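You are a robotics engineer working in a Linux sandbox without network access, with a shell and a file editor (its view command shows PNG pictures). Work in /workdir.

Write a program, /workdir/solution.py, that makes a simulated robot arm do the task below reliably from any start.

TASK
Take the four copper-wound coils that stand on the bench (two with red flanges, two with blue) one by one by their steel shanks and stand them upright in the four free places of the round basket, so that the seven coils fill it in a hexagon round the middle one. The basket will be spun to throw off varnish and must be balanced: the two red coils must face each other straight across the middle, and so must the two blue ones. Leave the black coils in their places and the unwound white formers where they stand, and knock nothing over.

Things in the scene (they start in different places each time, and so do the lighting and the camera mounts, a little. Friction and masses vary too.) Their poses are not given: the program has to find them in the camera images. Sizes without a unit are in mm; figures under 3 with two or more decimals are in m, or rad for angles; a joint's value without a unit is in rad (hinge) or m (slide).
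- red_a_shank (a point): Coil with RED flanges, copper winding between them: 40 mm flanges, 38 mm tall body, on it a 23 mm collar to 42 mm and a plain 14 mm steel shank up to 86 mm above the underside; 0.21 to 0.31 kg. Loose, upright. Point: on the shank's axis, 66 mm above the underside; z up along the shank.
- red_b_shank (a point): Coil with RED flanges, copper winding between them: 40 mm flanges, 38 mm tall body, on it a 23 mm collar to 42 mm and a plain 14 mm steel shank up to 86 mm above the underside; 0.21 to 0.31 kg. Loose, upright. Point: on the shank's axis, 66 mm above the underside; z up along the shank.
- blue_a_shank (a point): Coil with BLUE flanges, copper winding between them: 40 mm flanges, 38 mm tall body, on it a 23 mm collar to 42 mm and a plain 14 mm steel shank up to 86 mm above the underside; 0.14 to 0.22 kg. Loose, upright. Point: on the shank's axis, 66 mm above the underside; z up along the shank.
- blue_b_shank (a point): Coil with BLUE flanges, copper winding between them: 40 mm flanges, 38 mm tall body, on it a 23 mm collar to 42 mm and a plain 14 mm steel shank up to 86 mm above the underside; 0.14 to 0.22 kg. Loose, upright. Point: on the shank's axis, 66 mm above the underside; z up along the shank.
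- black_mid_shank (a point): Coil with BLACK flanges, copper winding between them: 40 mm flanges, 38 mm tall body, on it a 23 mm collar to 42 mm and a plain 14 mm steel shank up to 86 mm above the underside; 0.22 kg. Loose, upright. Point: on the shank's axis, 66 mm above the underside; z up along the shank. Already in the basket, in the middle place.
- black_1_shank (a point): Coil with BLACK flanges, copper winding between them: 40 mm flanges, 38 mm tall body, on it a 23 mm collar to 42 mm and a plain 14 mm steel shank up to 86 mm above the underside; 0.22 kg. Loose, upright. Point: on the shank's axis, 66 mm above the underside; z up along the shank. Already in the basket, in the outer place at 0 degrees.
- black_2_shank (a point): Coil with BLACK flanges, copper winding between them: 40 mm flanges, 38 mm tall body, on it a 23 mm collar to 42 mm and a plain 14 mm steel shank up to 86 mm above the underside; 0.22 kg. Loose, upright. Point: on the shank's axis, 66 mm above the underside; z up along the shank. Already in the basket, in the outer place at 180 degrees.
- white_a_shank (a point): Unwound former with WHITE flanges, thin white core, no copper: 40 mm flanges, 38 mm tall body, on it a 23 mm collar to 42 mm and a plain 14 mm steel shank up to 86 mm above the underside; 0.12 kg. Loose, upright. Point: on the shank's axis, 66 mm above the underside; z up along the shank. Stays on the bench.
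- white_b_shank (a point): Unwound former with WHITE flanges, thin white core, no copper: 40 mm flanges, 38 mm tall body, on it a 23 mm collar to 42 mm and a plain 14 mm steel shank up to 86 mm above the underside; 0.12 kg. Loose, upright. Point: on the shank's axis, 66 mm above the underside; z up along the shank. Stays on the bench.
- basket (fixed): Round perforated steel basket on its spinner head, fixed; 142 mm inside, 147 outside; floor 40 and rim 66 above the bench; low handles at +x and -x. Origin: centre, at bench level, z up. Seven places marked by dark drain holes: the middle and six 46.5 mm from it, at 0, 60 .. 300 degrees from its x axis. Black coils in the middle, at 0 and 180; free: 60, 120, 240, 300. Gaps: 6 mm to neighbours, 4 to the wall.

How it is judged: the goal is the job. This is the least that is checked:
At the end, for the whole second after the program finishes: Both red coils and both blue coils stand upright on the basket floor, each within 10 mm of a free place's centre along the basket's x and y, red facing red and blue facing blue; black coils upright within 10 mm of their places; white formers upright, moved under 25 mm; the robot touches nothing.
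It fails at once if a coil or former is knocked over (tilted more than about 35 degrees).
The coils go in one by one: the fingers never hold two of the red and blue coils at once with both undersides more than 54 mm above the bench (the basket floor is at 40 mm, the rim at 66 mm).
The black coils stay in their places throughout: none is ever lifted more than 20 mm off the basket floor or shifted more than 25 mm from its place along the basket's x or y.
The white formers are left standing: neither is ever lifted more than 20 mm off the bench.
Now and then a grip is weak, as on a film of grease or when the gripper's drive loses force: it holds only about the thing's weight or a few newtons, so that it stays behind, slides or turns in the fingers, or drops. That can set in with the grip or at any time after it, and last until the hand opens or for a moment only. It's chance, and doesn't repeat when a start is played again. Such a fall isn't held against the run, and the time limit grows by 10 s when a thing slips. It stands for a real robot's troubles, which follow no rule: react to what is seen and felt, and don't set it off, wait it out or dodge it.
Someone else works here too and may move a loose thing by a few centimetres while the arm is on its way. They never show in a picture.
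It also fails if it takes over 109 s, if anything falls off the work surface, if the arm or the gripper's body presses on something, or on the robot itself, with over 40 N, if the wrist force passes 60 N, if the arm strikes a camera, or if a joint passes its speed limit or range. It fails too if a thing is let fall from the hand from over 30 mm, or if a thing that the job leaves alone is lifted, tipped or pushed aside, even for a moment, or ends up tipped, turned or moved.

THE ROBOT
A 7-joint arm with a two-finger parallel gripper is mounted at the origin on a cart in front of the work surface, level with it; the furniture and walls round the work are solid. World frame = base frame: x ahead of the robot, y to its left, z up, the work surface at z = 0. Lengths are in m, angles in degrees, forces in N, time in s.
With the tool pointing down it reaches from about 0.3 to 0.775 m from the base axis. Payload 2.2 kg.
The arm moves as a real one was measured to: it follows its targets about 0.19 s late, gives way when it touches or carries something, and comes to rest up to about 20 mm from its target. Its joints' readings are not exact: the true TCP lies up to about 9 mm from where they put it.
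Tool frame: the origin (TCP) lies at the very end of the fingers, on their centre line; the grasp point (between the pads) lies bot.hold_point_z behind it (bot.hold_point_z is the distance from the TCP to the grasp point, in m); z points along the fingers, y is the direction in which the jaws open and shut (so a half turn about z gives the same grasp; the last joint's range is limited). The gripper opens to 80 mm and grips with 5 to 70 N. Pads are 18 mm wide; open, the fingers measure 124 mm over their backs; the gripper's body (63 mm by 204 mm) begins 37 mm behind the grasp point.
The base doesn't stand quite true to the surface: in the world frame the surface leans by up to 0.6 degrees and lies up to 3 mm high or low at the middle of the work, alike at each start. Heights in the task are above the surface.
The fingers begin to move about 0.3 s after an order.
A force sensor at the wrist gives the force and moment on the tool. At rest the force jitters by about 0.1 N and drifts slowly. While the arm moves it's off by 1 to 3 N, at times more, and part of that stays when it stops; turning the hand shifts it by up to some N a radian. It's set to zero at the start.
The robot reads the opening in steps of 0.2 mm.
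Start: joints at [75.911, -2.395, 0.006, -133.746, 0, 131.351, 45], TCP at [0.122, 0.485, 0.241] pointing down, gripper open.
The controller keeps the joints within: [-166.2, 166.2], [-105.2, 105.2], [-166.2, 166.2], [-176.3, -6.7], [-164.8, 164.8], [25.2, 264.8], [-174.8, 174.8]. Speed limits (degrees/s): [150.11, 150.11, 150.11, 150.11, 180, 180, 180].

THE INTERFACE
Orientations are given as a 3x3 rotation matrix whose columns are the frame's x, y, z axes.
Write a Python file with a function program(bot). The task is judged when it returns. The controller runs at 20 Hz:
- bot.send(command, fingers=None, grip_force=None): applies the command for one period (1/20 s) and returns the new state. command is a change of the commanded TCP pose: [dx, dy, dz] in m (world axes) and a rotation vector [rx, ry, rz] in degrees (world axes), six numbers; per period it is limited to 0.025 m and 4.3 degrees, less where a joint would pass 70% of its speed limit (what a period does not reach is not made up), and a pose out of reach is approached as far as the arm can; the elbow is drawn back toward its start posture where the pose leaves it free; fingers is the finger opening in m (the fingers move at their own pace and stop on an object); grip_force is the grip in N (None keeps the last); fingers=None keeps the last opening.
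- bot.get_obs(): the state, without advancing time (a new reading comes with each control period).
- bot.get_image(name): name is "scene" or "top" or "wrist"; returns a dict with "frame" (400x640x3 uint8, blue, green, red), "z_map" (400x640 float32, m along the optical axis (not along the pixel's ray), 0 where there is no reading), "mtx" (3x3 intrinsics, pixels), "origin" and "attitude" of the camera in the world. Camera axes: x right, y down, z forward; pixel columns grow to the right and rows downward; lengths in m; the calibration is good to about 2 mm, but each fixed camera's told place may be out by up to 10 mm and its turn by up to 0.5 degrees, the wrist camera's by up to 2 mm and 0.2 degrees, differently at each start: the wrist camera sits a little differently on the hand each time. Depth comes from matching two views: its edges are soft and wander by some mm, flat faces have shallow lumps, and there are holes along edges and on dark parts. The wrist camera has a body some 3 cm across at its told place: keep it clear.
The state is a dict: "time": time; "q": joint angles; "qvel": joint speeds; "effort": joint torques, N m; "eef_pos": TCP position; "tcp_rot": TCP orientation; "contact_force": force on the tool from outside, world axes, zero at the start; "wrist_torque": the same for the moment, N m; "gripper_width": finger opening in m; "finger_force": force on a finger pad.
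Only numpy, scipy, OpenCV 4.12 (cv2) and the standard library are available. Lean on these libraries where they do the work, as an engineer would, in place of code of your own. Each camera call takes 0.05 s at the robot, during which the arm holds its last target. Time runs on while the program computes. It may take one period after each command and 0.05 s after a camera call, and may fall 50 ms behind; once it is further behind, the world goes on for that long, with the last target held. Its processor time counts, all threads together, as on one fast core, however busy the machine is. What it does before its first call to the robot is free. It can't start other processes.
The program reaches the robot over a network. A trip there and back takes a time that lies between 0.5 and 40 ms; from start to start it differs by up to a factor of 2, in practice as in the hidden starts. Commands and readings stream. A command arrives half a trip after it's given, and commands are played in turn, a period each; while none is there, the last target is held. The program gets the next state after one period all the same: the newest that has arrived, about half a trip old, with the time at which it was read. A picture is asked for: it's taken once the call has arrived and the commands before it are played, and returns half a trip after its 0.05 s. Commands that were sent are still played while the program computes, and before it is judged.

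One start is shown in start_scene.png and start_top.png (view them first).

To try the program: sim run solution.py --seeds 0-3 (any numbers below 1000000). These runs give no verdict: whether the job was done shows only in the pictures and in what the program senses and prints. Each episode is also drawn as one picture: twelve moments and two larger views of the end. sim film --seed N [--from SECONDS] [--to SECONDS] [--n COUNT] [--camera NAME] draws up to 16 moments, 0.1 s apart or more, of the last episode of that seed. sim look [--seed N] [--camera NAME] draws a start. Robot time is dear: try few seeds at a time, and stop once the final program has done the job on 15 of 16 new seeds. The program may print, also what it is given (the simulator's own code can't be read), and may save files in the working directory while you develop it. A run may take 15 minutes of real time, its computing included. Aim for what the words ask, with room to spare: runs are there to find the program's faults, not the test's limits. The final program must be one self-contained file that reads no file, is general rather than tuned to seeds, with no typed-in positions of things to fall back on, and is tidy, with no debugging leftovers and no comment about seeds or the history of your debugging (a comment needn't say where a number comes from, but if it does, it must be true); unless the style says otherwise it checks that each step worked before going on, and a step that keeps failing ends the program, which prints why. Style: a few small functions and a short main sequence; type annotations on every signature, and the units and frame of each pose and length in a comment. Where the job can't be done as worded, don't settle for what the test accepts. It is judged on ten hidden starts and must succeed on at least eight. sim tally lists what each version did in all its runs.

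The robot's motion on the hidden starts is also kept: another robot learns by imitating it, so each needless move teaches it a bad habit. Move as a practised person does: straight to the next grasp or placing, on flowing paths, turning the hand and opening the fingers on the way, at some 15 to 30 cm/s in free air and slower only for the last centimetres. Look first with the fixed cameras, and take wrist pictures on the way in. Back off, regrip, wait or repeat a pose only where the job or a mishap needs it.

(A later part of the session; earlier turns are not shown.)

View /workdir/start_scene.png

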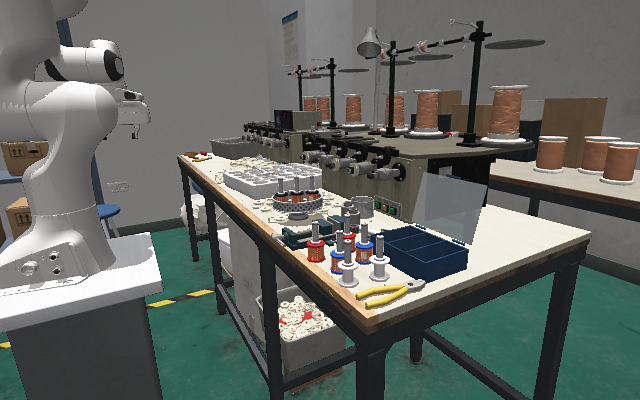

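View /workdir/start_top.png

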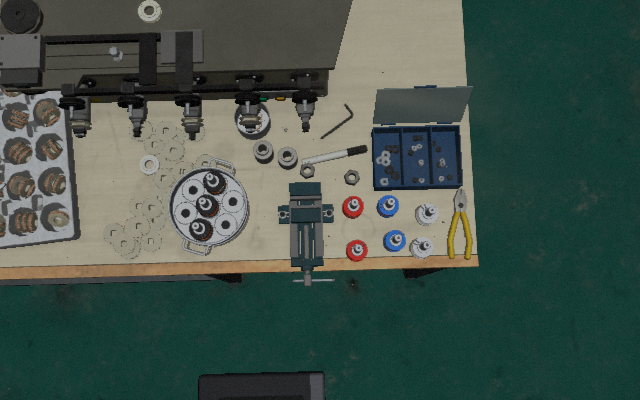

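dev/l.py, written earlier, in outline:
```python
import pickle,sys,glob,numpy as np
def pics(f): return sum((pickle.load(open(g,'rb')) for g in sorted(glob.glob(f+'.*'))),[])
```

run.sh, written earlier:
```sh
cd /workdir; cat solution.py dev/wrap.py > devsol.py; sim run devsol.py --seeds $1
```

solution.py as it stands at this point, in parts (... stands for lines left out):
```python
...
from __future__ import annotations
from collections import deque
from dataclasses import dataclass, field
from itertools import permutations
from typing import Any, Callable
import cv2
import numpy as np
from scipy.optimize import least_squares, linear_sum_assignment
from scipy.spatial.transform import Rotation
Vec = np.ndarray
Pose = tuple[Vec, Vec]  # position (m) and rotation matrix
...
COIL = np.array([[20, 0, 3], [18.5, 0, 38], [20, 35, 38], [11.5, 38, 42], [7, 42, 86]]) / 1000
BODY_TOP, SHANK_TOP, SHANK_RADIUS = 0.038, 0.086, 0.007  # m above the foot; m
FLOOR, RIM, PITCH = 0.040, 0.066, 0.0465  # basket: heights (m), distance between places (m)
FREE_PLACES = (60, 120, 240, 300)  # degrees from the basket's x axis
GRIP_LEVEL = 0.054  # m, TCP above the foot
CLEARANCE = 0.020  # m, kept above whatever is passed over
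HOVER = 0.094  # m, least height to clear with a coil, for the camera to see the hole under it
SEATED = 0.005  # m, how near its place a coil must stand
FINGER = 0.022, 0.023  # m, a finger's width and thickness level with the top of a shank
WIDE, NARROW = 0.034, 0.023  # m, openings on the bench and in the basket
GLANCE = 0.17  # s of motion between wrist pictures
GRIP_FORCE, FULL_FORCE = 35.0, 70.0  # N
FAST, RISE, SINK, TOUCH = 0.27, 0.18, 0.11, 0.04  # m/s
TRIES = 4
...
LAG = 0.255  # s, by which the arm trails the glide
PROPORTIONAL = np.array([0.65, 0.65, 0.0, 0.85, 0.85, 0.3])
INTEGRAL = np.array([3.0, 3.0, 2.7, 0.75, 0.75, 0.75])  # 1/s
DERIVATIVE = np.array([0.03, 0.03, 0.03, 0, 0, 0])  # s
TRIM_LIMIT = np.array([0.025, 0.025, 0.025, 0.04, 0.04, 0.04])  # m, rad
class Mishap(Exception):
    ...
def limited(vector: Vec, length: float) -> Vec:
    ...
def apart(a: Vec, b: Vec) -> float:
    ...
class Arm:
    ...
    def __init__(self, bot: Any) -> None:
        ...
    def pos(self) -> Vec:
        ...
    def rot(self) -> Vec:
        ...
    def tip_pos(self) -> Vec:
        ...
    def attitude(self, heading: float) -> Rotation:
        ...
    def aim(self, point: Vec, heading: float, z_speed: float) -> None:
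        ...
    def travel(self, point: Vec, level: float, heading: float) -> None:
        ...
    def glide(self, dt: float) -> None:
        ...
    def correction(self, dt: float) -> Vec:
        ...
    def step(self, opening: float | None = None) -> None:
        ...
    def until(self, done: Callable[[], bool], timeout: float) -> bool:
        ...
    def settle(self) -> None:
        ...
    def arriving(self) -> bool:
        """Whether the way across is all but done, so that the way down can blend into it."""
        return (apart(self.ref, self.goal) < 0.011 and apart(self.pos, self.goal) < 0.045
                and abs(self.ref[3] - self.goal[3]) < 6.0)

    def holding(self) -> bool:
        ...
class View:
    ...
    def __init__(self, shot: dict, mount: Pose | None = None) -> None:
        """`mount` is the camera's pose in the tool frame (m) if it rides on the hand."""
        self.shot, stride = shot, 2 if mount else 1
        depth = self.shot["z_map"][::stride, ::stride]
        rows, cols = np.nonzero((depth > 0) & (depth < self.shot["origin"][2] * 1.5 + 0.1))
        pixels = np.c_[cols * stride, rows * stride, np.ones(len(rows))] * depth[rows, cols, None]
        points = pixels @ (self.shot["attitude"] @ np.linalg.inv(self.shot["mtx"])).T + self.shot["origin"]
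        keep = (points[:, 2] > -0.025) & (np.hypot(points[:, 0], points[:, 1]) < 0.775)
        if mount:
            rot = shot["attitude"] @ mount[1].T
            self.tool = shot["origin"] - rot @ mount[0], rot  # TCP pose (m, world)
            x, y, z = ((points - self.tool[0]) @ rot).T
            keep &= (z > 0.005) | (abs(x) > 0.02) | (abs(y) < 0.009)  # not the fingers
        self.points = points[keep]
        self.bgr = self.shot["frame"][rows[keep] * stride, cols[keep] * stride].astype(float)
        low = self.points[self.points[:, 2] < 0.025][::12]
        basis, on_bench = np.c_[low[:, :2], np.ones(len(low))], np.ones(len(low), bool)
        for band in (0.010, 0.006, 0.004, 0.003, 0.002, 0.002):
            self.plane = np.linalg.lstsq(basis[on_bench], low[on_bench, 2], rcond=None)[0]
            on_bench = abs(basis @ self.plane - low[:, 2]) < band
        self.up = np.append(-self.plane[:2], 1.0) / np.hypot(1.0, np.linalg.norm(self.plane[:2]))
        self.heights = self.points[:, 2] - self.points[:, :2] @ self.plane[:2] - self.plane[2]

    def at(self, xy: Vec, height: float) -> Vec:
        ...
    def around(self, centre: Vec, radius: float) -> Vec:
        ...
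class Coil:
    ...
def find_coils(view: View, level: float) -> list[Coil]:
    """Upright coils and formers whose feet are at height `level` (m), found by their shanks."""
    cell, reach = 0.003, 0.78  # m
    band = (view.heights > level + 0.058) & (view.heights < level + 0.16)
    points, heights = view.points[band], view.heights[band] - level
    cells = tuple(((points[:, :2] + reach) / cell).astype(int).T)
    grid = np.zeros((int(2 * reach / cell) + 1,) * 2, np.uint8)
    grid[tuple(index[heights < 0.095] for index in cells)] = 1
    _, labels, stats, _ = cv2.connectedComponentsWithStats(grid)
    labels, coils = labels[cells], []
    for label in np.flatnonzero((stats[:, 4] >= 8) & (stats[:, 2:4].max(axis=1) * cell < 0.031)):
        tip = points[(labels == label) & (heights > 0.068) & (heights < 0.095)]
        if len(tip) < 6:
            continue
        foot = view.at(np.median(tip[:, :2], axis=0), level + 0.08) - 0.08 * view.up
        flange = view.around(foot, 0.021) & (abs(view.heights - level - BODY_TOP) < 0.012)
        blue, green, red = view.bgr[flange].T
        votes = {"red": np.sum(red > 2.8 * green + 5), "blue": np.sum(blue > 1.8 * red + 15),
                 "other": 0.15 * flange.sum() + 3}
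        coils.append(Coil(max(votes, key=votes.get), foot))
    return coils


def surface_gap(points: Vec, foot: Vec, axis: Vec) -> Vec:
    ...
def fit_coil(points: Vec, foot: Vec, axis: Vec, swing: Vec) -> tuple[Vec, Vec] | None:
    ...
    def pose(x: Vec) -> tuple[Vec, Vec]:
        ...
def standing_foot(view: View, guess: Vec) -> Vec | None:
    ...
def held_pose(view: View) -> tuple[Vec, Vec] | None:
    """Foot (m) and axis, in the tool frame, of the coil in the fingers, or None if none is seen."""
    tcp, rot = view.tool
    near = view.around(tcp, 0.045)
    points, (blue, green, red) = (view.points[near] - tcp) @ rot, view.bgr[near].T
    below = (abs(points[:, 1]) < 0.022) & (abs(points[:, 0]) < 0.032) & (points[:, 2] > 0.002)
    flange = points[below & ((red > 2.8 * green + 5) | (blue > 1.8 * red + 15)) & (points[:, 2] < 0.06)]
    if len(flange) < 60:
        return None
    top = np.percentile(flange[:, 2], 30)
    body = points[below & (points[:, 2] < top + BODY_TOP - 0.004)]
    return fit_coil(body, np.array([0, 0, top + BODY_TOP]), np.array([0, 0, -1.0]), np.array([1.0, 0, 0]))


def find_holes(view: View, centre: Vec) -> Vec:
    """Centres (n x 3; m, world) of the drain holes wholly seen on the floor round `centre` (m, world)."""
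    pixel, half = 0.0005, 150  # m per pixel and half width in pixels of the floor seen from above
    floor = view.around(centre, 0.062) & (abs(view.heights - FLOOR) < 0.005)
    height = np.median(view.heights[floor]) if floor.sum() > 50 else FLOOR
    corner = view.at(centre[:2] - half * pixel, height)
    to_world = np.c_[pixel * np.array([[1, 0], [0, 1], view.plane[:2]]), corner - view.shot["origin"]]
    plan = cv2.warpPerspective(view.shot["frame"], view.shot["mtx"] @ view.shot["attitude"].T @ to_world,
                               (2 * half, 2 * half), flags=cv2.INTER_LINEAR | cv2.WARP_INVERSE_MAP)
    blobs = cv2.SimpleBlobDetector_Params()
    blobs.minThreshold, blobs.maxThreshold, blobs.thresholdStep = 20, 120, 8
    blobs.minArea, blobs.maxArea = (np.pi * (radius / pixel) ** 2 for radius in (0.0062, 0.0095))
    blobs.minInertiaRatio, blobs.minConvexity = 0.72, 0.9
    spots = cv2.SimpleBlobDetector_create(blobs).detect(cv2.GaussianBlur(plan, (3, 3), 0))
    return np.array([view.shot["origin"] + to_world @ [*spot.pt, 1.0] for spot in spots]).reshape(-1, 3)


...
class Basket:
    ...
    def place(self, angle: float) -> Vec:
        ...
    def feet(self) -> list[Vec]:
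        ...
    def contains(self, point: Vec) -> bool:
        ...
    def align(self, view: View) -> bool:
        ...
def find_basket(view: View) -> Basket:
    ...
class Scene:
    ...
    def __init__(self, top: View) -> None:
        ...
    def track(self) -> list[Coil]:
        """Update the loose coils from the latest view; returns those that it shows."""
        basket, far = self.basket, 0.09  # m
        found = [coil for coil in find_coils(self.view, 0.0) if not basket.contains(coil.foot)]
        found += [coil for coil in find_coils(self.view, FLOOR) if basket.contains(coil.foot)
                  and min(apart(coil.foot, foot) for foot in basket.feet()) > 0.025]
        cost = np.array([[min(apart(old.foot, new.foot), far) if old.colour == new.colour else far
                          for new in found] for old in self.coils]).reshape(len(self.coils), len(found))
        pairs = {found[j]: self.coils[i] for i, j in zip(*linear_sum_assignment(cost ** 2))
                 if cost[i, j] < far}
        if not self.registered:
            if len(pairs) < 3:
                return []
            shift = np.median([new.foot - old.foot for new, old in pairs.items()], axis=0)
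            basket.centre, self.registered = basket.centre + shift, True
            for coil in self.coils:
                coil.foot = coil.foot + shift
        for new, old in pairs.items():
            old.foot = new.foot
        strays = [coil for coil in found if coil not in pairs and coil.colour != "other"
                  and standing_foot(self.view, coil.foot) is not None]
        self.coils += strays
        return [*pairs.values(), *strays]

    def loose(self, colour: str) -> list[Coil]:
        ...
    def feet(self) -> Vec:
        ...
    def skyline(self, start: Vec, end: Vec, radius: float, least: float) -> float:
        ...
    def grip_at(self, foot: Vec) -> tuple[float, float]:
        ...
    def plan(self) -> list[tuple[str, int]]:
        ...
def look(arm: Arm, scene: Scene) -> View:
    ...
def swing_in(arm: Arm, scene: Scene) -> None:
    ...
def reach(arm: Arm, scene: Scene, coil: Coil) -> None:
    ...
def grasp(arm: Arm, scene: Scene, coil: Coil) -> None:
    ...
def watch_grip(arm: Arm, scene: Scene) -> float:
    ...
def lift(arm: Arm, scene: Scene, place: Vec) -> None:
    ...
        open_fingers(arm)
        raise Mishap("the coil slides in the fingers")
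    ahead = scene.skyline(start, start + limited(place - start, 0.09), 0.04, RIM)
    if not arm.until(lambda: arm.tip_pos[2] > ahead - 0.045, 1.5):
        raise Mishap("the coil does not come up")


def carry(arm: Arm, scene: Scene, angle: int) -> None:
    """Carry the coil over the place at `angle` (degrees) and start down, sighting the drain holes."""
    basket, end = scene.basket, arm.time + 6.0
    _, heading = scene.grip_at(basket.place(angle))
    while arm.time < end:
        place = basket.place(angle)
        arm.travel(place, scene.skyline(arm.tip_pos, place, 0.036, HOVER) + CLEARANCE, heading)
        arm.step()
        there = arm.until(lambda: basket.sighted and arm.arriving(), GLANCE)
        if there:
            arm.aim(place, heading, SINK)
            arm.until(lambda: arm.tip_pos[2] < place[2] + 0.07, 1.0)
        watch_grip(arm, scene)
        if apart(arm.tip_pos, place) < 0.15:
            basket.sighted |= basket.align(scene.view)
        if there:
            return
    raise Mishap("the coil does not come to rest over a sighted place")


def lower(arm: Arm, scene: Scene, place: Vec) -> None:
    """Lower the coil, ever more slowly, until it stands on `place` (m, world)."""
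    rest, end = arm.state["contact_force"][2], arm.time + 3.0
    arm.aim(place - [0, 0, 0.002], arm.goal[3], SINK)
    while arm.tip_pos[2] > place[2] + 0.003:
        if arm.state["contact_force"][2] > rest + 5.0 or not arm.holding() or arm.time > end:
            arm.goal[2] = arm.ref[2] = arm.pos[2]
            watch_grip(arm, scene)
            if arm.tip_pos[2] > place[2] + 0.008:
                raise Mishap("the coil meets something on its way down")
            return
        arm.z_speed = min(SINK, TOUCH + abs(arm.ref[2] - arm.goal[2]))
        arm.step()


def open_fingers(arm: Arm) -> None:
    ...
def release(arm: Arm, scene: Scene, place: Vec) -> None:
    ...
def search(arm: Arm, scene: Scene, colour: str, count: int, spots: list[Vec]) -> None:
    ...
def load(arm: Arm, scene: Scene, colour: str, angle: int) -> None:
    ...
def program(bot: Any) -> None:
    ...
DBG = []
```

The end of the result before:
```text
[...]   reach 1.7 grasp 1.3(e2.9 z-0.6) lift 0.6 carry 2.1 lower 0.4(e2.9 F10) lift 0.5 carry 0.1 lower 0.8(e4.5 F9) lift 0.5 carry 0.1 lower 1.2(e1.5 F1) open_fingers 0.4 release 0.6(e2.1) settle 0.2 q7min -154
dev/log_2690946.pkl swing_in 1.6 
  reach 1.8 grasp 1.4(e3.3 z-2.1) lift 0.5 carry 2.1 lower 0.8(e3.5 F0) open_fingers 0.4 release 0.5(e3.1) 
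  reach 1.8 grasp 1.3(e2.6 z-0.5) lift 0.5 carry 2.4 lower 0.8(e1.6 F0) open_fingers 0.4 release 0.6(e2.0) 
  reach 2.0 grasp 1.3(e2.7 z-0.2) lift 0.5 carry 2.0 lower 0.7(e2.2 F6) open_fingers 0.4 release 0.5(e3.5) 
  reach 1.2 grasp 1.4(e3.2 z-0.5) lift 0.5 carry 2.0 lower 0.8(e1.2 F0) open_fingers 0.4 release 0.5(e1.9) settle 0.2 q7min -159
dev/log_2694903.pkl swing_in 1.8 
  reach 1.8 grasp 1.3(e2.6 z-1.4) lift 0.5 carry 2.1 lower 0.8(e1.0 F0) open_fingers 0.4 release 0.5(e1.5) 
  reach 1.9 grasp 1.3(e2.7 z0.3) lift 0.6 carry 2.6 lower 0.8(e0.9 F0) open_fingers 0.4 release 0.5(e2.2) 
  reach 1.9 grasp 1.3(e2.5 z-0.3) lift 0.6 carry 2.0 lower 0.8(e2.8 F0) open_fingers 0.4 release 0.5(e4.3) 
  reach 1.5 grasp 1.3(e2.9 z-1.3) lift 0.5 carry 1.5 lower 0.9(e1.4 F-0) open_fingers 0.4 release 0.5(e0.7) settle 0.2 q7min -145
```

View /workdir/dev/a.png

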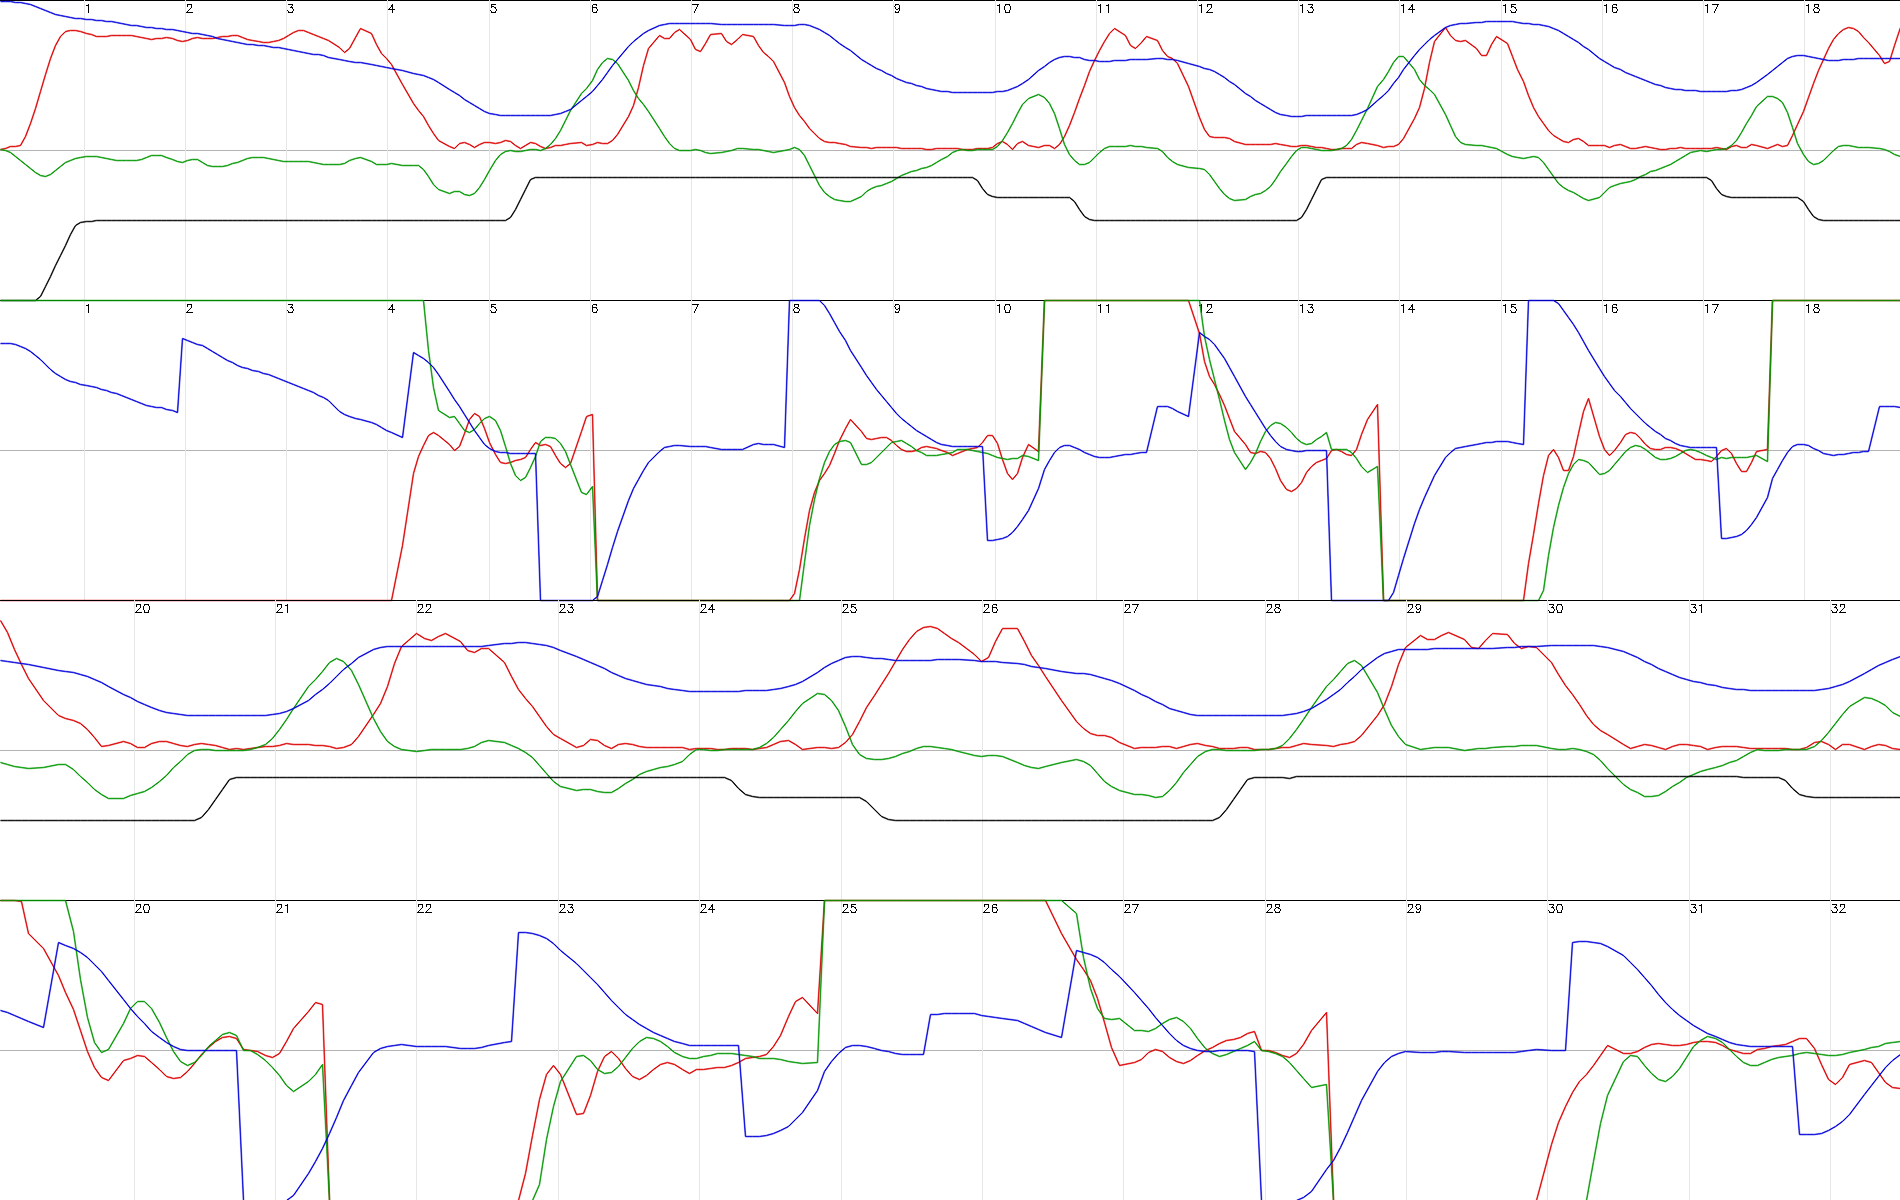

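```bash
cd /workdir; python3 - <<'E'
import sys;sys.path[:0]=['dev','.']
from l import *
import cv2,solution as S
L=pickle.load(open('dev/log_2684749.pkl','rb'))
for o in L:
    if 30.6<o['time']<34.6: print('%.2f'%o['time'],o['ph'],o['tip']*1e3,o['tipgoal']*1e3,o['contact_force'])
def mnt(I):
    im,o=I[1][2:];R=o['tcp_rot'];return R.T@(im['origin']-o['eef_pos']),R.T@im['attitude']
I=pics('dev/log_2684749.pkl');m=mnt(I);b=S.find_basket(S.View(I[0][2]));c=L[-1]['eef_pos']
for n,k,im,o in I:
    if o['time']>30: v=S.View(im,m);print(o['time'],(S.find_holes(v,b.centre)*1000).round(1).tolist())
fr=[x[2]['frame'] for x in I if 30.5<x[3]['time']<31.9][-3:]
I=pics('dev/log_2694903.pkl');m=mnt(I);fr+=[x[2]['frame'] for x in I if 5.7<x[3]['time']<6.7][:3]
f0=S.least_squares
def ls(*a,**k):
    r=f0(*a,**k);print('   ',r.x,r.nfev,len(r.fun),np.mean(abs(r.fun)<2));return r
S.least_squares=ls
for n,k,im,o in I:
    if 5.3<o['time']<7 or 28<o['time']<30:print(o['time'],S.held_pose(S.View(im,m)) is None)
cv2.imwrite('dev/a.png',np.vstack([np.hstack(fr[:3]),np.hstack(fr[3:6])]))
E
```

View /workdir/dev/a.png

```text
30.65 carry [477.3 -81.2 114.3] [486.3   9.5 112.5] [-0.5 -1.4 -2.8]
30.76 carry [480.2 -50.9 115.4] [484.6  10.2 113.6] [ 0.6  1.6 -2.8]
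30.81 carry [481.5 -39.0 115.8] [484.6  10.2 113.6] [ 0.2  3.2 -3.8]
30.86 carry [482.3 -29.1 116.0] [484.6  10.2 113.6] [ 1.6  2.2 -3.7]
30.91 carry [482.8 -20.4 116.3] [484.6  10.2 113.6] [ 0.5  0.6 -3.2]
30.96 carry [483.2 -13.2 116.4] [484.5  10.2  41.3] [-0.2 -0.2 -2.9]
31.01 carry [483.3  -7.3 116.4] [484.6  10.2  41.3] [ 0.2  1.3 -3.7]
31.06 carry [483.4  -3.1 116.4] [484.6  10.2  41.3] [-0.4 -0.1 -1.6]
31.11 carry [483.7   0.1 116.1] [484.6  10.2  41.3] [ 0.3  0.3 -2.0]
31.16 carry [484.2   2.6 115.2] [484.6  10.2  41.3] [ 0.5  0.8 -1.9]
31.21 carry [484.9   4.9 113.5] [484.6  10.2  41.3] [ 0.4  0.7 -1.4]
31.26 carry [485.5   6.9 110.6] [484.6  10.2  41.3] [ 1.3  1.0 -1.7]
31.37 lower [485.6   9.8 100.6] [484.6  10.2  39.3] [ 0.3 -0.1 -1.3]
31.42 lower [485.1  10.2  95.3] [484.6  10.2  39.3] [ 0.0 -0.1 -1.7]
31.47 lower [484.8  10.0  89.9] [484.6  10.2  39.3] [ 0.1 -0.2 -1.8]
31.52 lower [484.6   9.4  84.3] [484.6  10.2  39.3] [-0.0 -0.3 -2.5]
31.57 lower [484.5   8.7  78.7] [484.6  10.2  39.3] [-0.4 -0.9 -1.6]
31.62 lower [484.5   8.2  73.4] [484.6  10.2  39.3] [ 0.3 -0.7 -2.3]
31.67 lower [484.5   8.1  68.5] [484.6  10.2  39.3] [ 0.3 -1.1 -2.4]
31.72 lower [487.1   8.7  66.3] [484.6  10.2  39.3] [-0.3 -0.7  9.9]
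31.82 lift [484.6   8.3  66.4] [482.9   7.6 114.2] [-0.3 -1.0  6.6]
31.88 lift [484.7   8.5  66.3] [482.9   7.6 114.2] [-0.5 -1.0  5.9]
31.93 lift [484.6   8.5  66.6] [483.0   7.6 114.2] [ 0.5 -1.0 -1.8]
31.98 lift [482.9   8.5  66.3] [483.0   7.6 114.2] [ 0.2 -0.3 -2.4]
32.02 lift [481.0   8.7  65.9] [483.0   7.6 114.2] [ 1.7  1.0 -3.5]
32.08 lift [480.6   9.1  66.5] [483.0   7.6 114.2] [ 1.7  1.0 -3.6]
32.12 lift [480.9   9.8  68.1] [483.0   7.6 114.2] [ 1.3  0.7 -3.6]
32.17 lift [480.7   9.8  71.1] [483.0   7.7 114.2] [ 0.2 -0.1 -3.1]
32.23 lift [480.3   9.1  75.3] [483.0   7.7 114.2] [-0.0 -1.1 -3.3]
32.33 carry [482.8   7.4  87.1] [484.5  10.2 114.5] [-0.1 -0.9 -2.9]
32.44 lower [482.8   6.4  99.0] [484.5  10.2  39.3] [ 0.3 -0.4 -2.5]
32.49 lower [482.8   6.8 103.6] [484.5  10.2  39.3] [ 0.0 -1.7 -2.3]
32.54 lower [483.6   7.7 106.7] [484.5  10.1  39.3] [-0.2 -0.1 -1.3]
32.59 lower [484.8   8.9 107.8] [484.5  10.1  39.3] [ 0.8  0.2 -1.4]
32.64 lower [485.1  10.0 107.1] [484.4  10.1  39.3] [ 0.4  0.6 -1.6]
32.69 lower [484.6  10.7 105.1] [484.4  10.1  39.3] [ 0.4  0.9 -1.4]
32.74 lower [483.2  11.0 101.8] [484.4  10.1  39.3] [-0.0  0.8 -2.6]
32.79 lower [481.4  10.8  97.8] [484.4  10.1  39.3] [-0.4  0.1 -2.3]
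32.84 lower [480.0  10.5  93.5] [484.4  10.1  39.3] [-0.1 -0.0 -2.3]
32.89 lower [479.9  10.1  89.2] [484.4  10.1  39.3] [-0.1 -0.4 -3.3]
32.94 lower [480.7   9.9  84.7] [484.4  10.1  39.3] [-0.3  0.1 -2.6]
32.99 lower [482.1  10.0  80.3] [484.4  10.1  39.3] [ 0.4 -0.2 -2.5]
33.04 lower [483.3  10.3  75.9] [484.4  10.1  39.3] [-0.0  0.1 -2.3]
33.09 lower [483.9  10.5  71.5] [484.4  10.1  39.3] [ 0.2 -0.5 -2.9]
33.14 lower [483.8  10.7  67.3] [484.4  10.1  39.3] [-0.1  0.7  0.5]
33.19 lower [486.2  11.1  66.1] [484.4  10.1  39.3] [-0.7  0.3  8.6]
33.30 lift [484.1  10.1  64.2] [483.1  10.4 114.3] [-0.1  0.1 -2.2]
33.35 lift [483.1  10.0  61.4] [483.2  10.4 114.3] [ 0.5  0.3 -3.4]
33.40 lift [481.8   9.9  59.7] [483.2  10.4 114.3] [ 0.0  0.1 -4.0]
33.45 lift [481.4   9.8  59.8] [483.2  10.4 114.3] [ 0.3  0.4 -3.2]
33.50 lift [481.9   9.8  61.0] [483.3  10.4 114.3] [-0.4 -0.1 -3.3]
33.55 lift [482.9   9.7  63.2] [483.3  10.4 114.3] [-0.2 -0.3 -3.7]
33.60 lift [484.4   9.5  66.6] [483.3  10.4 114.3] [ 0.1  0.5 -4.3]
33.65 lift [485.6   9.4  71.1] [483.3  10.4 114.3] [ 0.8  0.2 -3.1]
33.70 lift [485.9   9.2  76.6] [483.3  10.4 114.3] [ 0.5  0.3 -3.1]
33.82 carry [487.5  10.2  91.0] [484.4  10.1 114.6] [ 0.7 -0.9 -2.2]
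33.93 lower [485.9  10.9 104.0] [484.5  10.1  39.3] [ 0.7 -0.6 -1.9]
33.98 lower [485.2  11.1 108.4] [484.4  10.1  39.3] [-0.6  0.6 -1.6]
34.03 lower [485.8  11.1 111.0] [484.4  10.1  39.3] [ 0.5 -0.3 -1.2]
34.08 lower [486.0  10.9 111.3] [484.4  10.1  39.3] [ 1.0 -0.0 -1.7]
34.13 lower [485.3  10.6 109.8] [484.4  10.1  39.3] [ 1.2  0.7 -1.2]
34.18 lower [484.0  10.1 107.0] [484.4  10.1  39.3] [ 1.0 -0.2 -1.3]
34.23 lower [482.4   9.6 103.2] [484.4  10.1  39.3] [ 0.4 -0.1 -1.6]
34.28 lower [481.5   9.4  98.9] [484.3  10.1  39.3] [ 0.2 -0.4 -2.0]
34.33 lower [481.5   9.5  94.3] [484.3  10.1  39.3] [-0.3 -0.1 -2.2]
34.38 lower [482.4   9.9  89.5] [484.3  10.1  39.3] [ 0.5 -0.4 -1.7]
34.43 lower [483.6  10.4  84.5] [484.3  10.1  39.3] [ 0.0  0.6 -2.4]
34.48 lower [484.5  11.0  79.4] [484.3  10.1  39.3] [ 0.7 -0.2 -2.2]
34.53 lower [484.8  11.3  74.3] [484.3  10.1  39.3] [ 0.2  0.1 -3.1]
34.58 lower [484.5  11.5  69.6] [484.3  10.1  39.3] [ 0.4 -0.1 -2.4]
30.0917 []
30.4 []
30.7083 [[484.5, 10.2, 41.3]]
31.3167 []
31.775 []
32.2833 []
32.3917 []
33.25 []
33.7667 []
33.8833 []
36.0 []
    [0.7 1.5 0.0 1.0] 5 256 0.984375
5.5 False
5.8583 True
6.1667 True
6.475 True
    [ 0.5  1.5 -0.0  0.9] 5 251 0.9920318725099602
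6.7833 False
    [-1.5  1.6 -0.0  0.5] 6 250 0.996
28.4333 False
28.8 True
    [-1.5  1.5  0.1  0.6] 6 246 0.983739837398374
29.1167 False
29.4333 True
```

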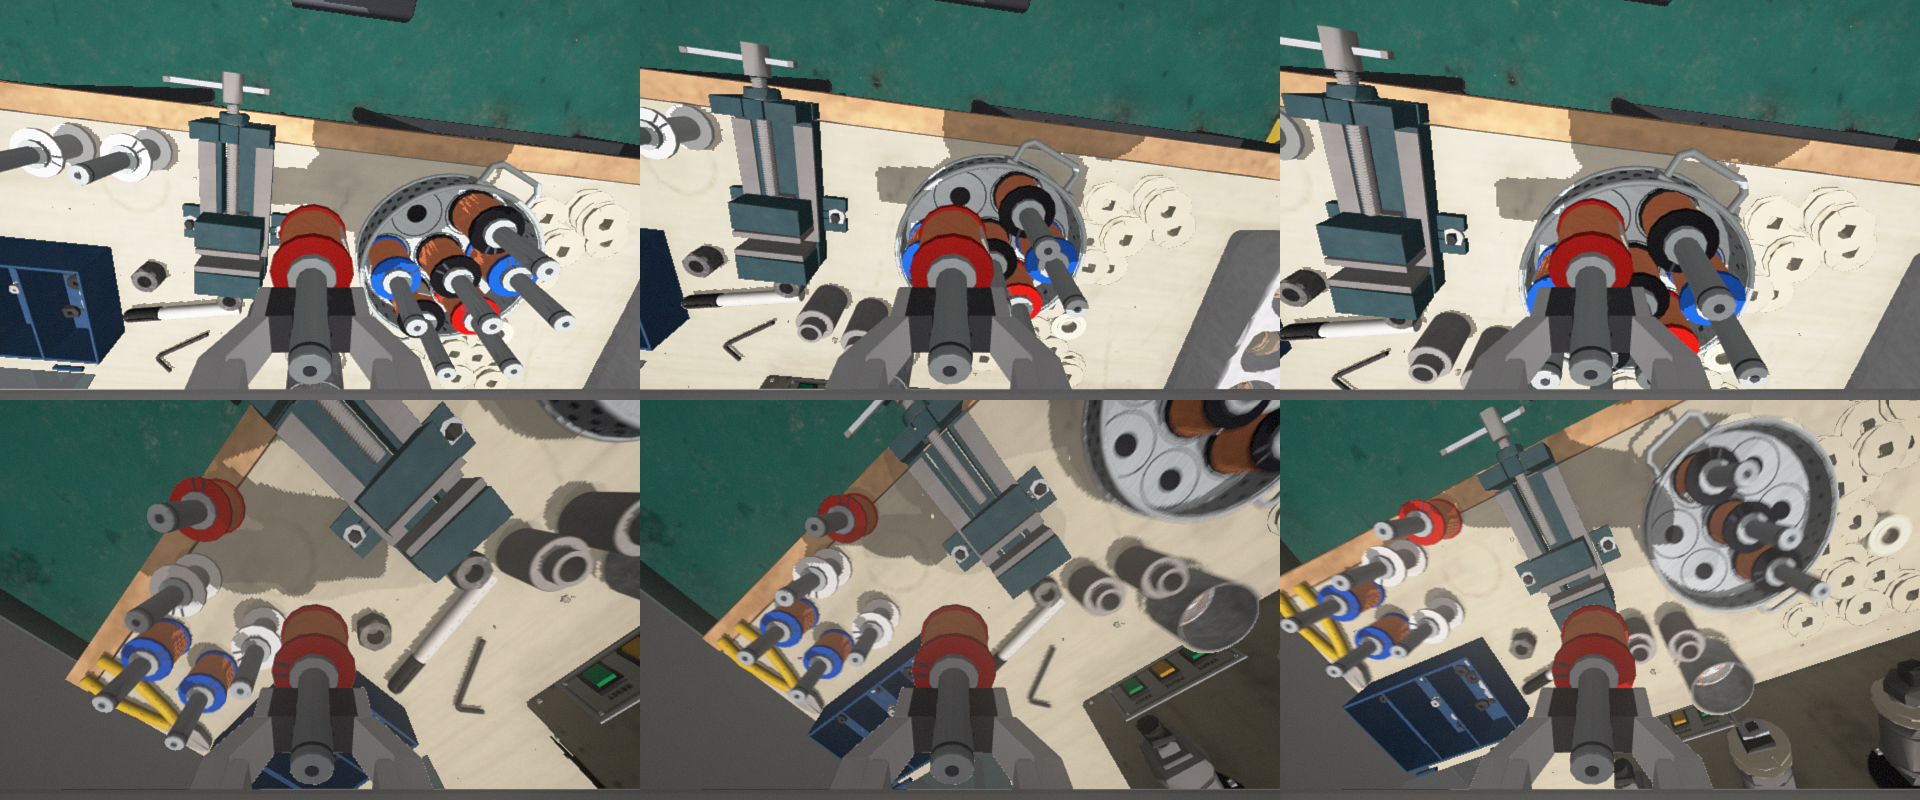

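```bash
cd /workdir; python3 - <<'E'
s=open('solution.py').read()
def rep(a,b):
    global s
    assert a in s,a
    s=s.replace(a,b)
def cut(a,b,new):
    global s
    s=s[:s.index(a)]+new+s[s.index(b):]
rep('''        self.bgr = self.shot["frame"][rows[keep] * stride, cols[keep] * stride].astype(float)
''','''        hsv = cv2.cvtColor(shot["frame"][::stride, ::stride], cv2.COLOR_BGR2HSV)[rows[keep], cols[keep]]
        hue, vivid = 2.0 * hsv[:, 0], (hsv[:, 1] > 90) & (hsv[:, 2] > 35)  # hue in degrees
        self.red, self.blue = vivid & ((hue < 9) | (hue > 340)), vivid & (hue > 200) & (hue < 245)
''')
rep('''        blue, green, red = view.bgr[flange].T
        votes = {"red": np.sum(red > 2.8 * green + 5), "blue": np.sum(blue > 1.8 * red + 15),
                 "other": 0.15 * flange.sum() + 3}''','''        votes = {"red": view.red[flange].sum(), "blue": view.blue[flange].sum(),
                 "other": 0.15 * flange.sum() + 3}''')
rep("points, (blue, green, red) = (view.points[near] - tcp) @ rot, view.bgr[near].T","points = (view.points[near] - tcp) @ rot")
rep("((red > 2.8 * green + 5) | (blue > 1.8 * red + 15))","(view.red | view.blue)[near]")
rep("cv2.GaussianBlur(plan, (3, 3), 0)","cv2.GaussianBlur(plan.max(axis=2), (3, 3), 0)")
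rep("and abs(self.ref[3] - self.goal[3]) < 6.0)","and abs(self.ref[3] - self.goal[3]) < 6.0 and self.pos[2] > self.goal[2] - 0.008)")
cut("def carry(","def lower(",'''def sight(arm: Arm, scene: Scene, angle: int) -> Vec:
    """Check the grip and the drain holes in one picture; returns the place at `angle` (m, world)."""
    watch_grip(arm, scene)
    if apart(arm.tip_pos, scene.basket.centre) < 0.18:
        ok = scene.basket.align(scene.view)
        DBG.append(f"{ok} {apart(arm.tip_pos, scene.basket.place(angle)) * 1000:.0f}")
        scene.basket.sighted |= ok
    return scene.basket.place(angle)


def carry(arm: Arm, scene: Scene, angle: int) -> None:
    """Carry the coil over the place at `angle` (degrees) and start down, sighting on the way."""
    place, end = scene.basket.place(angle), arm.time + 6.0
    _, heading = scene.grip_at(place)
    while True:
        arm.travel(place, scene.skyline(arm.tip_pos, place, 0.036, HOVER) + CLEARANCE, heading)
        if arm.until(lambda: scene.basket.sighted and arm.arriving(), GLANCE + 0.05):
            break
        place = sight(arm, scene, angle)
        if arm.time > end:
            raise Mishap("the coil does not get over a sighted place")
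    arm.aim(place, heading, SINK)
    arm.until(lambda: apart(arm.tip_pos, place) < 0.012, 0.3)
    place = sight(arm, scene, angle)
    arm.aim(place, heading, SINK)
    if arm.tip_pos[2] > place[2] + 0.09:  # from high up, look once more before the tight part
        arm.until(lambda: arm.tip_pos[2] < place[2] + 0.08, 1.0)
        sight(arm, scene, angle)


''')
open('solution.py','w').write(s)
E
cat > dev/t2.py <<'E'
import sys;sys.path[:0]=['dev','.']
from l import *
import cv2,solution as S
from multiprocessing import Pool
def one(f):
    L=pickle.load(open(f,'rb'));I=pics(f);im,o=I[1][2:];R=o['tcp_rot'];m=R.T@(im['origin']-o['eef_pos']),R.T@im['attitude']
    sc=S.Scene(S.View(I[0][2]));out=f+' '+''.join(sorted(c.colour[0] for c in sc.coils))+' holes %d'%len(S.find_holes(sc.view,sc.basket.centre));miss=n=0;fr=[];hs=[];cols=[];cen=None
    for _,k,im,o in I[2:]:
        ph=L[k-1]['ph'];v=S.View(im,m)
        if ph=='reach' or not sc.registered:
            sc.view=v;sc.track();cols.append(len(sc.coils))
        if ph in('carry','lift'):
            p=S.held_pose(v);n+=1;miss+=p is None
            if p:
                P=(v.points-v.tool[0])@v.tool[1];r=np.hypot(P[:,0]-p[0][0],P[:,1]);fl=(r>.013)&(r<.018)&(abs(P[:,2]-p[0][2]+.038)<.002)&(P[:,0]>.003);fr.append((v.red|v.blue)[fl].mean())
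            g=L[k-1].get('tipgoal');
            if g is not None and ph=='carry' and S.apart(L[k-1]['tip'],g)<.035:
                h=[x for x in S.find_holes(v,sc.basket.centre) if S.apart(x,g)<.01];hs.append('%.0f/%.0f:%s'%(S.apart(L[k-1]['tip'],g)*1e3,L[k-1]['tip'][2]*1e3,((h[0]-g)[:2]*1e3).round(1) if h else '-'))
    return out+f' miss {miss}/{n} colour {min(fr):.2f} ncoils {max(cols)}\n    '+' '.join(hs)
with Pool(4) as p: print('\n'.join(p.map(one,sys.argv[1:])))
E
OMP_NUM_THREADS=1 OPENBLAS_NUM_THREADS=1 python3 dev/t2.py dev/old/log_25[56]*.pkl dev/old/log_26*.pkl dev/log_*.pkl
```

```text
dev/old/log_2555408.pkl bboorr holes 4 miss 0/31 colour 0.92 ncoils 7
    30/148:[1.7 0.5] 8/150:[0.5 0.2] 7/151:[-0.0 -0.1] 12/149:[1.2 0.5] 6/148:[0.1 0.0] 12/117:[0.3 0.1] 7/118:[-0.2 -0.0] 9/115:[0.1 0.5] 5/116:[-0.2  0.0]
dev/old/log_2555505.pkl bboorr holes 5 miss 0/33 colour 0.89 ncoils 6
    31/150:[1.7 0.5] 8/150:[0.6 0.2] 7/151:[-0.0  0.0] 17/148:[0.9 0.6] 5/147:[0.4 0.4] 8/117:[-0.4  0.3] 6/117:[-0.1  0.1] 20/113:[1.7 0.4] 6/113:[-0.0  0.4]
dev/old/log_2556995.pkl bboorr holes 4 miss 0/33 colour 0.89 ncoils 6
    15/149:[ 1.2 -0.1] 6/148:[ 0.2 -0.1] 18/148:[1.6 0.3] 7/148:[0.4 0.1] 7/149:[-0.2 -0.1] 14/112:- 7/113:- 16/112:[1.5 0.4] 6/112:[-0.3  0.1]
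dev/old/log_2562514.pkl bboorr holes 4 miss 0/31 colour 0.92 ncoils 7
    10/151:[ 0.7 -0.5] 7/150:[-0.0 -0.2] 24/148:[ 1.6 -0.4] 6/148:[ 0.3 -0.3] 11/114:[ 1.3 -0.6] 6/114:[-0.1 -0.5] 16/114:[ 1.5 -0.2] 6/115:[ 0.0 -0.4]
dev/old/log_2632358.pkl bboorr holes 4 miss 0/28 colour 0.92 ncoils 6
    7/149:[ 0.5 -0.2] 34/151:[1.5 0.1] 19/113:[1.3 0.4] 21/112:[1.4 0.3]
dev/old/log_2632445.pkl bboorr holes 4 miss 0/25 colour 0.91 ncoils 8
    22/152:[ 1.7 -0.4] 16/148:[1.4 0.0] 35/117:[ 1.7 -0.5] 12/114:[ 0.9 -0.2]
dev/old/log_2634094.pkl bboorr holes 5 miss 0/28 colour 0.92 ncoils 7
    25/152:[1.8 0.2] 23/117:[1.5 0.1] 8/119:[0.1 0.1] 8/113:[0.2 0.6]
dev/old/log_2642916.pkl bboorr holes 4 miss 0/28 colour 0.92 ncoils 8
    14/150:[ 1.8 -0.2] 8/119:[ 0.5 -0.4] 33/116:[ 1.8 -0.1] 7/118:[ 0.4 -0.4]
dev/log_2683883.pkl bboorr holes 4 miss 0/27 colour 0.91 ncoils 9
    2/107:[1.1 1.0] 4/107:[1.9 0.4] 3/106:- 3/109:[1.4 0.3]
dev/log_2684749.pkl bboorr holes 4 miss 0/32 colour 0.90 ncoils 8
    2/109:[1.4 1.0] 2/109:[0.8 1.1] 6/111:[2.4 1.0] 3/111:[2.1 0.8] 3/87:- 3/91:-
dev/log_2690946.pkl bboorr holes 4 miss 0/26 colour 0.93 ncoils 9
    4/107:[ 0.3 -3.2] 3/108:[ 1.3 -1.4] 3/107:[ 0.6 -1.3] 0/108:[1.1 0.3]
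dev/log_2694903.pkl bboorr holes 5 miss 0/26 colour 0.89 ncoils 9
    3/108:[1.6 0.3] 0/109:[0.6 0.1] 1/109:[ 0.5 -0.9] 3/111:[ 1.1 -1.5]
```

```bash
cd /workdir; python3 - <<'E'
s=open('solution.py').read()
s=s.replace("        self.coils += strays\n","        self.coils += strays\n        if strays: print('stray', strays)\n")
open('solution.py','w').write(s)
E
W=420 bash dev/run.sh 12 "('lift',1,1,.0146,1),('lift',3,1,.016,20),('lower',3,1,.0146,1),('lower',5,1,.016,30)"; W=420 bash dev/run.sh 9 "('carry',1,8,.0142,0),('lift',2,1,.0146,3),('carry',4,1,.016,30)"
```

```text
seed 12: ran (47.23 s, 0.07 s of it while the program computed)
  peaks (forces smoothed over 0.04 s; joint_speed as a share of its limit): {'wrist_N': 11.83, 'joint_speed': 0.5}
  printed:
    inject lift 1 5.54
    At 7.8 s: the coil slides in the fingers. [(5.9, [0.8, 0.4, 58.6, 1.0]), (6.1, [0.6, 0.5, 58.6, 1.0])]
    stray [Coil(colour='red', foot=array([ 0.51504728, -0.37318923,  0.00352634]))]
    [(10.7, [-0.4, 0.6, 53.2, 1.0]), (11.2, [-0.3, 0.7, 53.3, 0.9]), (11.5, [-0.4, 0.6, 53.3, 0.8]), (11.7, [-0.5, 0.7, 53.2, 1.1]), (12.0, [-0.5, 0.7, 53.3, 1.1]), (12.3, [-0.6, 0.7, 53.2, 1.3]), 'True 198', (12.5, [-0.6, 0.8, 53.1, 1.3]), 'True 124', (12.8, [-0.5, 0.6, 53.2, 1.1]), 'True 59', (13.1, [-0.5, 0.6, 53.2, 1.0]), 'True 12', (13.5, [-0.4, 0.7, 53.1, 1.1]), 'True 2'] placed [-0.3 -0.6 -0.2]
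    inject lift 3 18.47
    inject lower 3 19.15
    At 19.6 s: the coil has slipped out of the fingers. [(18.8, [0.2, -0.1, 65.1, 0.1]), (19.0, None), (19.6, None)]
    stray [Coil(colour='blue', foot=array([ 0.52843154, -0.25227977,  0.00254903]))]
    [(22.3, [-0.8, 0.5, 52.8, 1.3]), (22.7, [-0.8, 0.7, 52.9, 1.2]), (22.9, [-0.5, 0.7, 53.0, 0.8]), (23.2, [-0.9, 0.7, 52.8, 1.4]), (23.5, [-0.7, 0.6, 52.9, 1.0]), 'True 168', (23.7, [-0.9, 0.6, 52.9, 1.4]), 'True 105', (24.0, [-0.9, 0.8, 52.7, 1.4]), 'True 37', (24.2, [-0.7, 0.4, 52.9, 1.2]), 'True 11', (24.6, [-0.7, 0.6, 53.0, 1.1]), 'True 2'] placed [-1.4 -1.1 -1.2]
    inject lower 5 32.05
    [(30.2, [-0.4, 0.4, 54.0, 0.7]), (30.6, [-0.7, 0.4, 53.9, 1.1]), (30.8, [-0.6, 0.4, 54.0, 1.1]), (31.1, [-0.6, 0.5, 54.0, 0.9]), (31.3, [-0.7, 0.7, 54.1, 1.1]), (31.6, [-0.6, 0.7, 54.0, 1.2]), 'True 80', (31.9, [-0.7, 0.4, 54.0, 1.2]), 'True 12', (32.5, [11.3, -2.9, 83.6, -3.7])] placed [-2.5 -5.   2.2]
    At 32.7 s: the coil does not stand in its place. []
    stray [Coil(colour='blue', foot=array([ 0.51715226, -0.01064862,  0.04085736]))]
    [(35.4, [-2.1, 0.5, 52.6, 1.5]), (35.7, [-1.9, 0.6, 52.6, 1.0]), 'True 8', (35.8, [-2.1, 0.6, 52.6, 1.2]), 'True 5'] placed [-0.7 -0.2  0. ]
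    [(41.4, [-0.2, 0.6, 53.5, 1.0]), (41.9, [-0.4, 0.6, 53.4, 1.2]), (42.2, [-0.4, 0.6, 53.5, 1.3]), (42.4, [-0.5, 0.5, 53.4, 1.3]), (42.7, [-0.3, 0.6, 53.5, 1.1]), (43.0, [-0.3, 0.7, 53.4, 1.1]), 'True 141', (43.2, [-0.3, 0.6, 53.3, 0.9]), 'True 71', (43.6, [-0.5, 0.5, 53.4, 1.5]), 'True 12'] placed [-0.8 -0.5 -0.4]
    All four coils stand in their places.
    dev/log_2714722.pkl
seed 12 drawn, picture: /workdir/pics/film_23_12.png
1 run
dev/log_2714722.pkl swing_in 1.6 
  reach 2.5 grasp 1.3(e2.4 z-1.4) lift 0.4 settle 0.2 lower 1.3(e3.4 F0) open_fingers 0.4 search 0.1 settle 0.7 search 0.1 
  reach 0.4 grasp 1.3(e3.3 z-0.7) lift 0.6 carry 2.5 lower 1.0(e0.9 F1) open_fingers 0.4 release 0.5(e2.9) 
  reach 1.5 grasp 1.5(e3.2 z0.0) lift 0.4 settle 0.2 lower 0.5(e4.3 F3) search 0.1 settle 0.4 search 0.1 
  reach 0.4 grasp 1.3(e2.7 z-1.1) lift 0.5 carry 2.2 lower 0.9(e1.8 F0) open_fingers 0.4 release 0.6(e1.7) 
  reach 1.9 grasp 1.3(e2.5 z0.0) lift 0.5 carry 1.6 lower 0.6(e6.1 F11) open_fingers 0.1 search 0.1 settle 0.7 search 0.1 
  reach 0.4 grasp 1.0(e1.5 z-1.4) lift 0.4 carry 0.3 lower 1.2(e2.3 F0) open_fingers 0.4 release 0.6(e1.5) 
  reach 1.7 grasp 1.3(e2.2 z-0.6) lift 0.6 carry 1.9 lower 1.0(e1.4 F0) open_fingers 0.4 release 0.5(e1.6) settle 0.3 q7min -154
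seed 9: ran (40.73 s, 0.11 s of it while the program computed)
  peaks (forces smoothed over 0.04 s; joint_speed as a share of its limit): {'wrist_N': 4.01, 'joint_speed': 0.51}; upsets: ['red_a was moved 22 mm at 3.3 s']
  printed:
    inject carry 1 5.96
    [(5.4, [-0.8, 1.6, 52.7, 2.0]), (5.8, [-0.6, 1.6, 52.8, 1.6]), (6.0, [-0.8, 1.5, 52.7, 1.8]), (6.3, [-0.7, 1.6, 52.7, 1.8]), 'True 203', (6.5, [-0.7, 1.5, 52.7, 1.9]), 'True 133', (6.8, [-0.6, 1.7, 52.7, 1.6]), 'True 67', (7.1, [-0.6, 1.5, 52.7, 1.5]), 'True 12', (7.5, [-0.5, 1.4, 52.8, 1.4]), 'True 2'] placed [-1.7  0.4 -0.8]
    inject lift 2 12.7
    At 14.7 s: the coil slides in the fingers. [(13.1, [0.4, 1.3, 64.5, -3.6]), (13.3, [-1.6, 1.3, 76.7, -0.4])]
    stray [Coil(colour='blue', foot=array([ 0.51827686, -0.37151416,  0.00300271]))]
    [(17.6, [-0.9, 1.5, 53.2, 1.3]), (18.0, [-0.9, 1.5, 53.3, 1.5]), (18.3, [-1.0, 1.4, 53.2, 1.4]), (18.5, [-0.8, 1.4, 53.3, 1.1]), (18.8, [-0.9, 1.5, 53.2, 1.4]), (19.1, [-0.9, 1.5, 53.2, 1.4]), 'True 164', (19.3, [-0.8, 1.5, 53.3, 1.2]), 'True 87', (19.8, [-0.8, 1.5, 53.2, 1.2]), 'True 11', (20.2, [-0.9, 1.4, 53.2, 1.2]), 'True 3'] placed [-1.2 -0.4 -0.6]
    [(25.7, [-0.7, 1.4, 54.1, 1.0]), (26.2, [-0.6, 1.3, 54.1, 0.8]), (26.4, [-0.8, 1.2, 54.2, 1.1]), (26.7, [-0.8, 1.4, 54.1, 1.0]), (27.0, [-0.9, 1.4, 54.1, 1.2]), (27.2, [-0.8, 1.1, 54.0, 1.1]), 'True 124', (27.5, [-0.9, 1.2, 54.0, 1.2]), 'True 50', (27.8, [-0.9, 1.2, 54.1, 1.2]), 'True 10'] placed [-0.8 -0.2 -0.3]
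    inject carry 4 32.98
    At 35.2 s: the coil has slipped out of the fingers. [(32.8, [-2.0, 1.4, 53.7, 1.6]), (33.2, [-1.8, 1.4, 53.7, 1.3]), (33.4, None), (33.7, None), 'True 129', (34.0, None), 'True 61', (34.3, None), 'True 10', (35.2, None)]
    Stopped: a red coil has fallen over or is lost.
    dev/log_2736535.pkl
seed 9 drawn, picture: /workdir/pics/film_24_9.png
1 run
dev/log_2736535.pkl swing_in 1.8 
  reach 1.8 grasp 1.3(e2.6 z-1.4) lift 0.5 carry 2.0 lower 1.0(e2.6 F-0) open_fingers 0.4 release 0.5(e1.0) 
  reach 1.9 grasp 1.3(e2.7 z0.3) lift 0.4 settle 0.1 lower 1.0(e6.5 F0) open_fingers 0.4 search 0.1 settle 0.6 search 0.1 
  reach 0.4 grasp 1.3(e2.3 z-0.6) lift 0.6 carry 2.4 lower 0.9(e1.2 F0) open_fingers 0.4 release 0.6(e2.1) 
  reach 1.9 grasp 1.3(e2.5 z0.0) lift 0.6 carry 1.9 lower 0.9(e1.8 F0) open_fingers 0.4 release 0.5(e1.4) 
  reach 1.3 grasp 1.3(e2.9 z-0.2) lift 0.5 carry 1.4 lower 0.8(e2.1 F1) search 0.1 settle 0.6 search 0.2 settle 1.4 search 0.1 settle 1.6 q7min -154
```

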